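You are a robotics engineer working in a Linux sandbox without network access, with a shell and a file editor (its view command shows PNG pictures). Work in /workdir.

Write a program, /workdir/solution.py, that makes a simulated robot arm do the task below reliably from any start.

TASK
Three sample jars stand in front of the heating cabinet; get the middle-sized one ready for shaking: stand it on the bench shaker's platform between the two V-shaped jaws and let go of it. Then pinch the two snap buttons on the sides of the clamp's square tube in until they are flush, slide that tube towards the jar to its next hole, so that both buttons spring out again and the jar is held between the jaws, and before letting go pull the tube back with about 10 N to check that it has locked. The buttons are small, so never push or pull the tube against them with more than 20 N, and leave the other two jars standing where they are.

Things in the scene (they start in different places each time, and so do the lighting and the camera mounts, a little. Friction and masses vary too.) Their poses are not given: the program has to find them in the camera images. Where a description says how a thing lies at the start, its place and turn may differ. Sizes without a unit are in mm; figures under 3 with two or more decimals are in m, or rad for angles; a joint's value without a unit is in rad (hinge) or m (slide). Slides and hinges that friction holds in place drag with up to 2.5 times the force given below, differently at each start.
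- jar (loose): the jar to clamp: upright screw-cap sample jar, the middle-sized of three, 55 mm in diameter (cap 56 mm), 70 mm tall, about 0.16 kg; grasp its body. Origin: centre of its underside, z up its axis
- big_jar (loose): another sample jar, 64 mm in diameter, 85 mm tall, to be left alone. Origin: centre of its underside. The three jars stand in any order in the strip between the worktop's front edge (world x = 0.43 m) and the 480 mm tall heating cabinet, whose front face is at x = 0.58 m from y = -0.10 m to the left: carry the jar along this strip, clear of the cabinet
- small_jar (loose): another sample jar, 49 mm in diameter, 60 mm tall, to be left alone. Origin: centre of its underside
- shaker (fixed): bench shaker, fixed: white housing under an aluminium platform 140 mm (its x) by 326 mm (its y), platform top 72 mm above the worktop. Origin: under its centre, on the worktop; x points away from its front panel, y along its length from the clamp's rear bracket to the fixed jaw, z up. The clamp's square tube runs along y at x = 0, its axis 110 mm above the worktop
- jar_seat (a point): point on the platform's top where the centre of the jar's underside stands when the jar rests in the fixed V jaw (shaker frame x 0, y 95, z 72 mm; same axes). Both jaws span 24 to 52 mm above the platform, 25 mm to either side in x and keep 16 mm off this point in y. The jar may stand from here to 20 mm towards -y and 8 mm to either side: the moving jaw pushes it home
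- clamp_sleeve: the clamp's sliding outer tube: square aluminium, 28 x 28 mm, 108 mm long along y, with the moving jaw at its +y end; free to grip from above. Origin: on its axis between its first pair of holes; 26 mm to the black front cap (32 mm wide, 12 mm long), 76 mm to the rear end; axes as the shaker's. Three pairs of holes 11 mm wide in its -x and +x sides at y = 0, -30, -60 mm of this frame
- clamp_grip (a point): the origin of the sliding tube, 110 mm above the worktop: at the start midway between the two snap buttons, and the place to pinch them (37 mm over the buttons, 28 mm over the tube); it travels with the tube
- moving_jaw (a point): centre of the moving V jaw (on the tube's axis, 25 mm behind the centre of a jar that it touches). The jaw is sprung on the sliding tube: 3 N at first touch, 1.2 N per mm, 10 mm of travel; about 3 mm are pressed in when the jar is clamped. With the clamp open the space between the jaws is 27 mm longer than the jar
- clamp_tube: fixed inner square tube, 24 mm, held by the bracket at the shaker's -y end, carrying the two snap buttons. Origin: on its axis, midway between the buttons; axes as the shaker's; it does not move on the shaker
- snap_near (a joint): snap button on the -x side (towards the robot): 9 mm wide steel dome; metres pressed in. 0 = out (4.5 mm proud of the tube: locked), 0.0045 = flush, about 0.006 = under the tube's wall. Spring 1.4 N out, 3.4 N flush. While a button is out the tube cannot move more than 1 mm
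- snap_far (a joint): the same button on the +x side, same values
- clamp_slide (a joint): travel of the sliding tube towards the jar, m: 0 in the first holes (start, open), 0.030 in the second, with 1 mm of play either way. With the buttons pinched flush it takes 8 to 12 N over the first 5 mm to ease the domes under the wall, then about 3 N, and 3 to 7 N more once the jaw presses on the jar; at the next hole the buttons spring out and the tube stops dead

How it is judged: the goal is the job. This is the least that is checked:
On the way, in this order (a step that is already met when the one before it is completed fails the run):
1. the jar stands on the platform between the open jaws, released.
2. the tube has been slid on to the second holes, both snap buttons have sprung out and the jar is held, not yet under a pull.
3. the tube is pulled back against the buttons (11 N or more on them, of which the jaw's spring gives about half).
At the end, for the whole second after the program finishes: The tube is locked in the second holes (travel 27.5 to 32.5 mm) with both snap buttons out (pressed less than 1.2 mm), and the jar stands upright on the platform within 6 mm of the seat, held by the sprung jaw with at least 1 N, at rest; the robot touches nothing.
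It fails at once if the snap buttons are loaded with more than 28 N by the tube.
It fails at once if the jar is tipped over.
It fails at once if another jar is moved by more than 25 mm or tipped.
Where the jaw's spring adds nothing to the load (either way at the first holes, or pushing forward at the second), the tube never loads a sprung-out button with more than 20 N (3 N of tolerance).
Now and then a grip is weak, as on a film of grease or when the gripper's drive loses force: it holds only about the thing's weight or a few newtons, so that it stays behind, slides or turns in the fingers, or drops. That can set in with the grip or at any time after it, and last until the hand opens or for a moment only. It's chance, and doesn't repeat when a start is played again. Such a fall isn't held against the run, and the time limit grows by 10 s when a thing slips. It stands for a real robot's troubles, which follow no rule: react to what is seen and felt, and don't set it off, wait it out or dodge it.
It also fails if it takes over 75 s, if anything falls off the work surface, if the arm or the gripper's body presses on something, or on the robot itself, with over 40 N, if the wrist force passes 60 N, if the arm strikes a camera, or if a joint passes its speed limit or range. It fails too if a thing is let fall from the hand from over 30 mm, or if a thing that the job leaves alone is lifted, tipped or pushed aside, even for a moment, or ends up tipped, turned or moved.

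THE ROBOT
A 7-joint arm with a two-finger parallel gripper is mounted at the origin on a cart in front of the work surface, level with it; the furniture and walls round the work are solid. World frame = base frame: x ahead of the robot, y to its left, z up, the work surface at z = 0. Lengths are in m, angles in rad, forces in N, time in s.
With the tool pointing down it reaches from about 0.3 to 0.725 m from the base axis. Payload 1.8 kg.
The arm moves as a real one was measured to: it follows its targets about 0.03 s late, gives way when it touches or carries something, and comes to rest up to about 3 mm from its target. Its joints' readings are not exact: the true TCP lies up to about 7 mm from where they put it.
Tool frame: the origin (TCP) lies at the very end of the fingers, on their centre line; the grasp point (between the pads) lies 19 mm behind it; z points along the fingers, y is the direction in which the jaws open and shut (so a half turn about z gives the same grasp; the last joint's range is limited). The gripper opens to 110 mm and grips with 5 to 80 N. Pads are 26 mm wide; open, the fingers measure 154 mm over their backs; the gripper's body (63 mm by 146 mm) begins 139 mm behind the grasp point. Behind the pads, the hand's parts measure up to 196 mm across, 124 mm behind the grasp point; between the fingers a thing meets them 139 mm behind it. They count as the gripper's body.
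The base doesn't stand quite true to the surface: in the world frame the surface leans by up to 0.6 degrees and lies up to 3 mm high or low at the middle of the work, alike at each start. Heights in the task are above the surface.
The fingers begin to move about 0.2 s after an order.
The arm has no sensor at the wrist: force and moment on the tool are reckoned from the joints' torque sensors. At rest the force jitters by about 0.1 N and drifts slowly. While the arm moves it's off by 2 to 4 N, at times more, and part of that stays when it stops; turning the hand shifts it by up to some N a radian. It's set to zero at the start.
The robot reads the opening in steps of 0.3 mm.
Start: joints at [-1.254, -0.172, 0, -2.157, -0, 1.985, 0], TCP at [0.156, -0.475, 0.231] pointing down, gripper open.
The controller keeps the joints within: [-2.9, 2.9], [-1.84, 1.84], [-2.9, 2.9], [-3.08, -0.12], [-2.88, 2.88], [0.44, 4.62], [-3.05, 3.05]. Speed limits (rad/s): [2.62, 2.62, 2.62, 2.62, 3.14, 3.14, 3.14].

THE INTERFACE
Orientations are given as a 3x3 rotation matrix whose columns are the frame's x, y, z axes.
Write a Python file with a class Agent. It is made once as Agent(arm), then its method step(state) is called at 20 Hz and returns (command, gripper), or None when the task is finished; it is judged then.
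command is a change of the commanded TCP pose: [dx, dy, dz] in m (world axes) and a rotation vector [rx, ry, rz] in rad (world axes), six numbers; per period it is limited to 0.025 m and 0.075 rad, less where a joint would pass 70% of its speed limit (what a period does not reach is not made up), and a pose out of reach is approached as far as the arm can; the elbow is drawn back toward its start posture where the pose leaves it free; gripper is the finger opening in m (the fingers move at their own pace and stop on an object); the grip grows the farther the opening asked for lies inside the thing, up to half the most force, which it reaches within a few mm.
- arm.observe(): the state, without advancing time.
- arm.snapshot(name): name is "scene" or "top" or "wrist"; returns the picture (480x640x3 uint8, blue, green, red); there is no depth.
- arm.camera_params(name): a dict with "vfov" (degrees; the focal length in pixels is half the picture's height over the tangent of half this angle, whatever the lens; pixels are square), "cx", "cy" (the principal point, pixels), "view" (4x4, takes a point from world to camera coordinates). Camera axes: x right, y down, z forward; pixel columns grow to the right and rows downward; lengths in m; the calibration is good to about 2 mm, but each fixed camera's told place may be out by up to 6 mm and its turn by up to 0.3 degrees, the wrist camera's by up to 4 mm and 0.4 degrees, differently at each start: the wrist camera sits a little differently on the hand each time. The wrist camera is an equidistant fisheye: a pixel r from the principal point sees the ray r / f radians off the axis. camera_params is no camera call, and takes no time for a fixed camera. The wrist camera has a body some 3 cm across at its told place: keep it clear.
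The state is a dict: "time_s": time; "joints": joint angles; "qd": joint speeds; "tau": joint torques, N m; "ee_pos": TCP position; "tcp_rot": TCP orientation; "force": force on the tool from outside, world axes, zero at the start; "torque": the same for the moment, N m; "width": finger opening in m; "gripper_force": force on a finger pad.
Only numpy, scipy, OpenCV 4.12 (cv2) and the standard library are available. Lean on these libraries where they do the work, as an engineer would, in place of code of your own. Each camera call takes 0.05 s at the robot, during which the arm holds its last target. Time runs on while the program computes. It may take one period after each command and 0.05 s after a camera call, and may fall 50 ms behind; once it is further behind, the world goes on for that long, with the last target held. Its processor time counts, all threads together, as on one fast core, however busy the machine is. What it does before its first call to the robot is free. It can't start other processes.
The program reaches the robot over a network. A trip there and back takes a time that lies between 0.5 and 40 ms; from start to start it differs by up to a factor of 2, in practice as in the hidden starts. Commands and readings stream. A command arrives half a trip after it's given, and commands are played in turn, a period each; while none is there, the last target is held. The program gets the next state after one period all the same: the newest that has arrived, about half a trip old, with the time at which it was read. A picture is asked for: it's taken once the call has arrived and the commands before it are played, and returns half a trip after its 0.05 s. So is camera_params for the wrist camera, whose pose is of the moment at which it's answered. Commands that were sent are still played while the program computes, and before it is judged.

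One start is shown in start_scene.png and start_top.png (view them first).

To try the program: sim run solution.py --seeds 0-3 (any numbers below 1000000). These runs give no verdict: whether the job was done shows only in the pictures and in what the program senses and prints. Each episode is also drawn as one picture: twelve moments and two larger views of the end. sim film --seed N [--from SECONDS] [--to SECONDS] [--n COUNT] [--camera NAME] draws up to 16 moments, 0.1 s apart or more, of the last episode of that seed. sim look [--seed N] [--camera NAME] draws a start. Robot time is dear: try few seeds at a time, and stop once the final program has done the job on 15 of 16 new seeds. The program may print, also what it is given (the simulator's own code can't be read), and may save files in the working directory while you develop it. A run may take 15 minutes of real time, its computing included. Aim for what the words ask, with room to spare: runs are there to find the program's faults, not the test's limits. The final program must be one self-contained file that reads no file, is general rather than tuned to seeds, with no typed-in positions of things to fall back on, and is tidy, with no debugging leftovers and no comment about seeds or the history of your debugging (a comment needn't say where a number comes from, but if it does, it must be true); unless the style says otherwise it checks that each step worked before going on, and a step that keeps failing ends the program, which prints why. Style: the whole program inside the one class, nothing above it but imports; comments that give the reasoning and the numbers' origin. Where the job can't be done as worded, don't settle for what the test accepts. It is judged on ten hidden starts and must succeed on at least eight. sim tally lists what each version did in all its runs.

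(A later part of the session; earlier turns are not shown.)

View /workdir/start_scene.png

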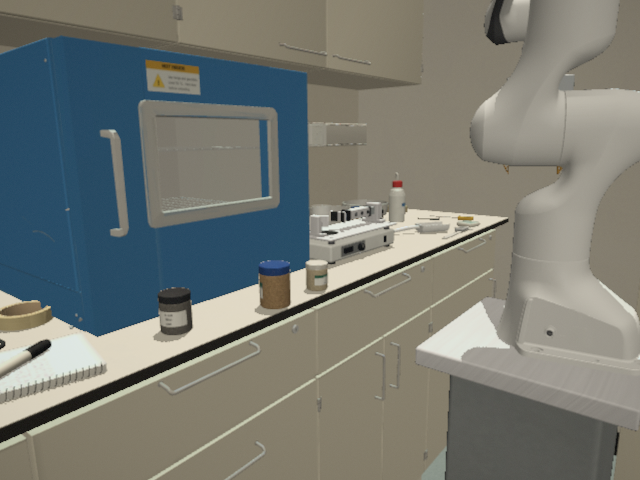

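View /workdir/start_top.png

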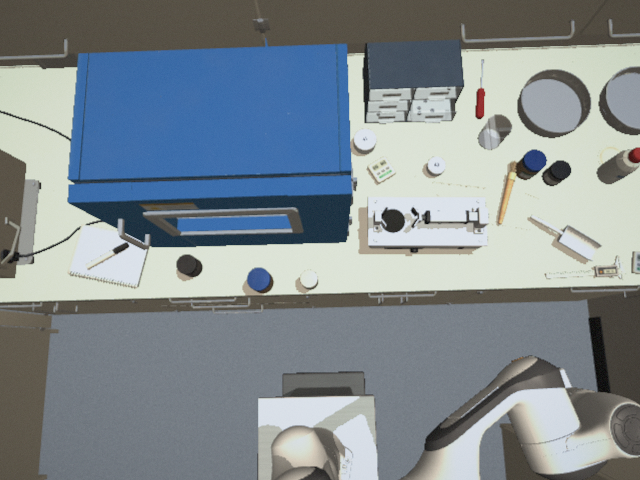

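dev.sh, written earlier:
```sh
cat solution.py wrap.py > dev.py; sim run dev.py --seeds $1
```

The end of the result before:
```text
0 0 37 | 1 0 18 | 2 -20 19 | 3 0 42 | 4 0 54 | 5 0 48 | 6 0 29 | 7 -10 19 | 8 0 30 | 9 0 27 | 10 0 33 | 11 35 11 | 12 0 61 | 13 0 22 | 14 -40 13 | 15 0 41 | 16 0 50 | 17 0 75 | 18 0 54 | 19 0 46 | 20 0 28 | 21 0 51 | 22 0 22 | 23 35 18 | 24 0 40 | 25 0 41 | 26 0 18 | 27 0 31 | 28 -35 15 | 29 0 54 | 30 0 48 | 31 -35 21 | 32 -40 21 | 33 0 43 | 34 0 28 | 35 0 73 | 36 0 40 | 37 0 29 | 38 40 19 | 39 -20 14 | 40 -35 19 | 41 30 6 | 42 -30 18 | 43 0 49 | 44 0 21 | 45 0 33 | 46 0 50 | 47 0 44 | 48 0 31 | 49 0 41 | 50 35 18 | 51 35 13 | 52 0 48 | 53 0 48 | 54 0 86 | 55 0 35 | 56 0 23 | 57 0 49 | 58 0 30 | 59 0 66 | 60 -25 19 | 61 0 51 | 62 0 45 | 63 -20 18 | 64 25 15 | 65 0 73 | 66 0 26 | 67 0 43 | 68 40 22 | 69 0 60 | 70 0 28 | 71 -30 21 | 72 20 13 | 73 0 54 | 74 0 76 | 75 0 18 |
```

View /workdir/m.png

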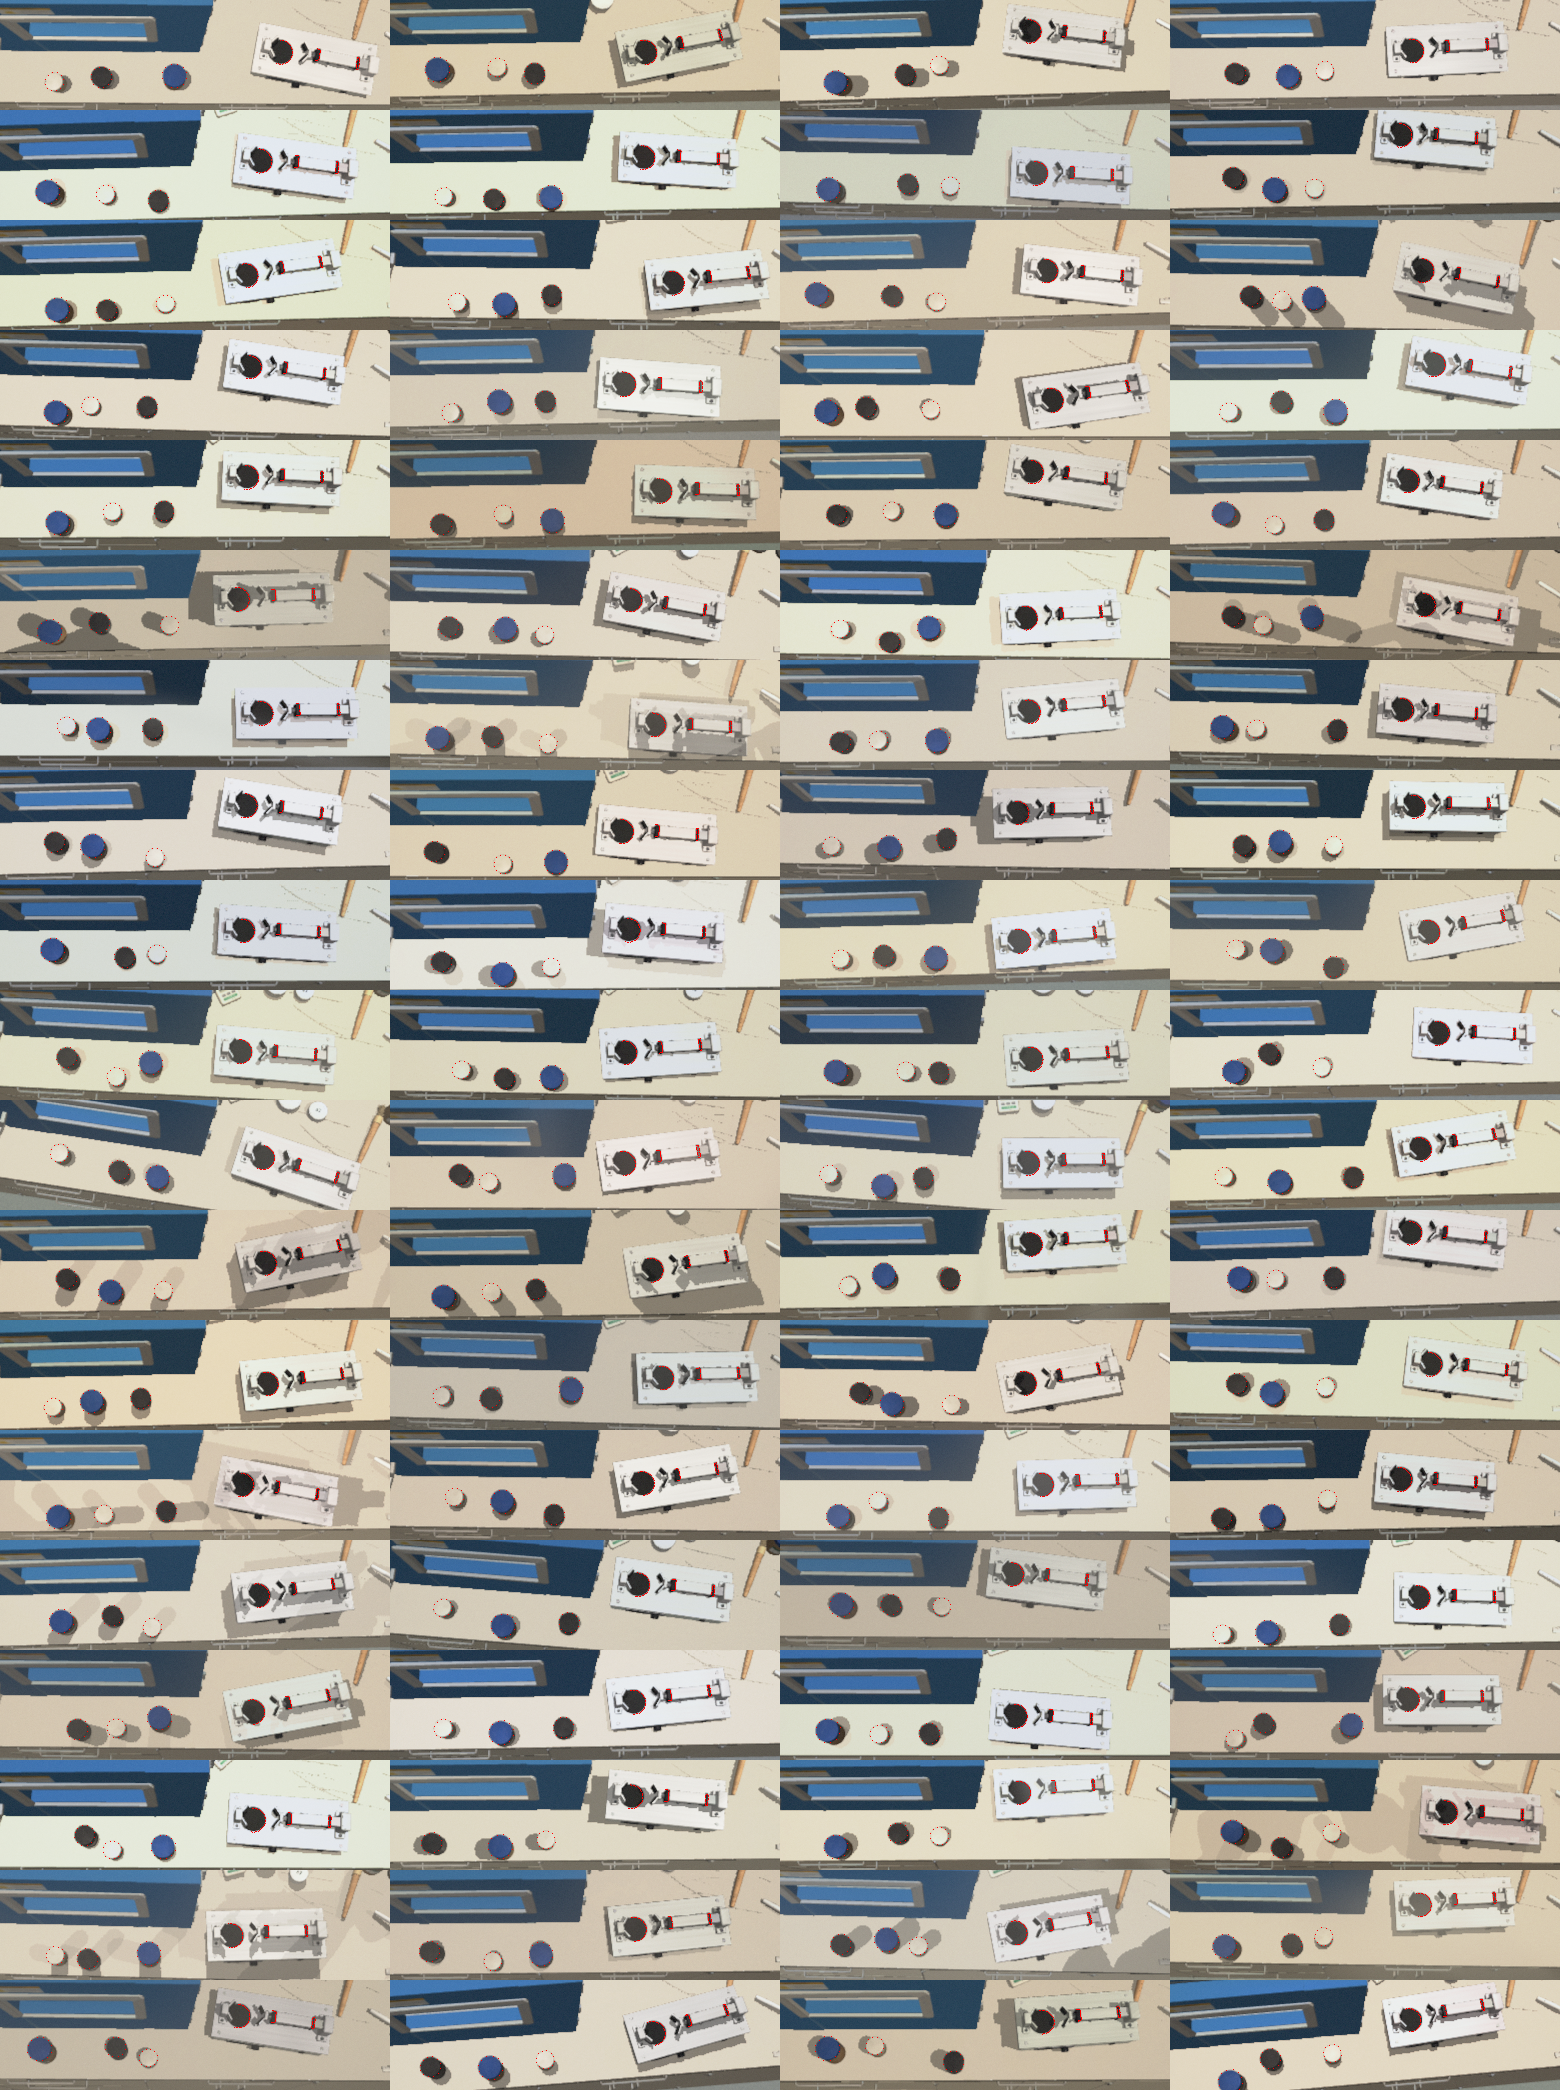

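```bash
cd /workdir; sed -i '/^        self.jars\["middle"\] = jar$/d' solution.py; bash dev.sh 41,20,47
```

```text
seed 41: ran (35.64 s, 0.63 s of it while the program computed)
  peaks (forces smoothed over 0.04 s; joint_speed as a share of its limit): {'wrist_N': 10.6, 'joint_speed': 0.46}
  printed:
      shaker [ 0.5599 -0.3027 -0.0006  0.1232] [ 7.5 -8.4 -0.6  3.2] share 0.96 mount [-0.4  0.8 -3.7]
      jars {'middle': [0.509, 0.245, 0.0], 'big': [0.506, -0.04, 0.0], 'small': [0.49, 0.166, 0.0]} yaw 35
      9.2 jar [10.4 -2.  -2. ] share 1.00
      12.0 jar [-0.3  0.7 22. ] share 0.93
         held [ -0.3   0.7 -34. ] g 40.0
      13.0 jar [-0.  0. 20.] share 0.93
         held [ -0.3   0.7 -34.1] g 40.0
      16.3 jar [ 0.3  0.2 19.9] share 0.93
         held [ -0.1   0.9 -34.2] g 40.0
      19.0 jar [-0.7 -0.8 19.5] share 0.73
         held [ -0.7   0.1 -34.7] g 40.0
      21.2 touch 0.8 cmd -3.3 True
      23.7 jar [-0.7 -0.1 -1.1] share 0.74
      26.7 travel 0.9 share 1.00
      27.9 travel 12.4 share 1.00
      28.4 travel 20.8 share 1.00
      28.9 travel 30.0 share 1.00
      29.6 travel 32.3 share 1.00
      29.6 slide True peak1 11.5 drag 5.2 end 10.9 at 31.3
      31.2 pull True -11.5 at 28.5, lag -9.6
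         zero after 0.8
      32.3 travel 29.9 share 1.00
      32.3 jar [-2.6  1.3  2.4] share 0.59
      34.2 travel 28.2 share 0.97
    The jar is clamped; the tube has travelled 28.2 mm.
      weak []
    saved d/run_1799223435020.pkl t=34.2
seed 20: ran (36.05 s, 1.09 s of it while the program computed)
  peaks (forces smoothed over 0.04 s; joint_speed as a share of its limit): {'wrist_N': 11.94, 'joint_speed': 0.52}
  printed:
      shaker [ 0.5574 -0.3299  0.0005  0.0037] [1.4 0.1 0.5 3.7] share 0.93 mount [-0.4  1.7 -0.7]
      jars {'middle': [0.498, 0.146, 0.0], 'big': [0.474, 0.276, 0.0], 'small': [0.49, -0.046, 0.0]} yaw 0
      9.8 jar [ 6.1  4.3 -0.8] share 1.00
      12.6 jar [-0.8  0.5 21.2] share 0.89
         held [ -0.8   0.5 -34.8] g 40.0
      13.6 jar [-0.1 -0.  20. ] share 0.89
         held [ -0.9   0.5 -34.9] g 40.0
      16.5 jar [-0.2 -0.1 20.3] share 0.89
         held [ -1.1   0.4 -34.6] g 40.0
      19.0 jar [ 0.5 -1.2 19.9] share 0.73
         held [ -0.6  -0.8 -34.6] g 40.0
      21.3 touch 1.8 cmd -2.6 True
      23.8 jar [-0.2 -0.1  1. ] share 0.74
      26.7 travel 0.8 share 1.00
      28.1 travel 13.3 share 1.00
      28.6 travel 21.4 share 1.00
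      29.2 travel 30.5 share 1.00
      29.7 travel 31.9 share 1.00
      29.7 slide True peak1 11.0 drag 5.6 end 11.0 at 31.2
      31.6 pull True -12.2 at 29.0, lag -11.9
         zero after -1.8
      32.7 travel 30.3 share 1.00
      32.7 jar [-1.7  2.5  1.8] share 0.60
      34.6 travel 28.8 share 1.00
    The jar is clamped; the tube has travelled 28.8 mm.
      weak []
    saved d/run_1799223434982.pkl t=34.6
seed 47: ran (34.16 s, 1.01 s of it while the program computed)
  peaks (forces smoothed over 0.04 s; joint_speed as a share of its limit): {'wrist_N': 11.76, 'joint_speed': 0.54}
  printed:
      shaker [ 0.6099 -0.3088 -0.0006 -0.1686] [ -0.9 -10.   -0.6  -8.6] share 0.96 mount [-0.6 -0.3  1.6]
      jars {'middle': [0.51, 0.005, 0.0], 'big': [0.514, 0.256, 0.0], 'small': [0.512, 0.164, 0.0]} yaw 0
      8.6 jar [ 0.3 -7.5 -0.9] share 1.00
      11.4 jar [-0.   0.8 21. ] share 0.88
         held [ -0.    0.8 -35. ] g 40.0
      12.4 jar [-0.1 -0.  19.9] share 0.88
         held [ -0.1   0.8 -35. ] g 40.0
      14.4 jar [-0.2  0.2 19.4] share 0.88
         held [ -0.2   0.9 -35.6] g 40.0
      17.0 jar [-0.8 -0.9 20.7] share 0.65
         held [ -1.    0.1 -34.9] g 40.0
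      19.2 touch 2.5 cmd -1.9 True
      21.6 jar [-0.5  0.5  0.1] share 0.72
      24.6 travel 0.2 share 1.00
      25.9 travel 10.9 share 1.00
      26.3 travel 19.2 share 1.00
      26.9 travel 28.9 share 1.00
      27.6 travel 32.0 share 1.00
      27.6 slide True peak1 11.0 drag 5.7 end 10.8 at 31.8
      29.7 pull True -12.1 at 28.3, lag -12.1
         zero after -0.5
      30.8 travel 29.1 share 1.00
      30.8 jar [-2.9  2.2  2. ] share 0.62
      32.8 travel 27.9 share 1.00
    The jar is clamped; the tube has travelled 27.9 mm.
      weak []
    saved d/run_1799223434988.pkl t=32.8
seed 20 drawn, picture: /workdir/pics/film_7_20.png
seed 41 drawn, picture: /workdir/pics/film_7_41.png
seed 47 drawn, picture: /workdir/pics/film_7_47.png
3 run
```

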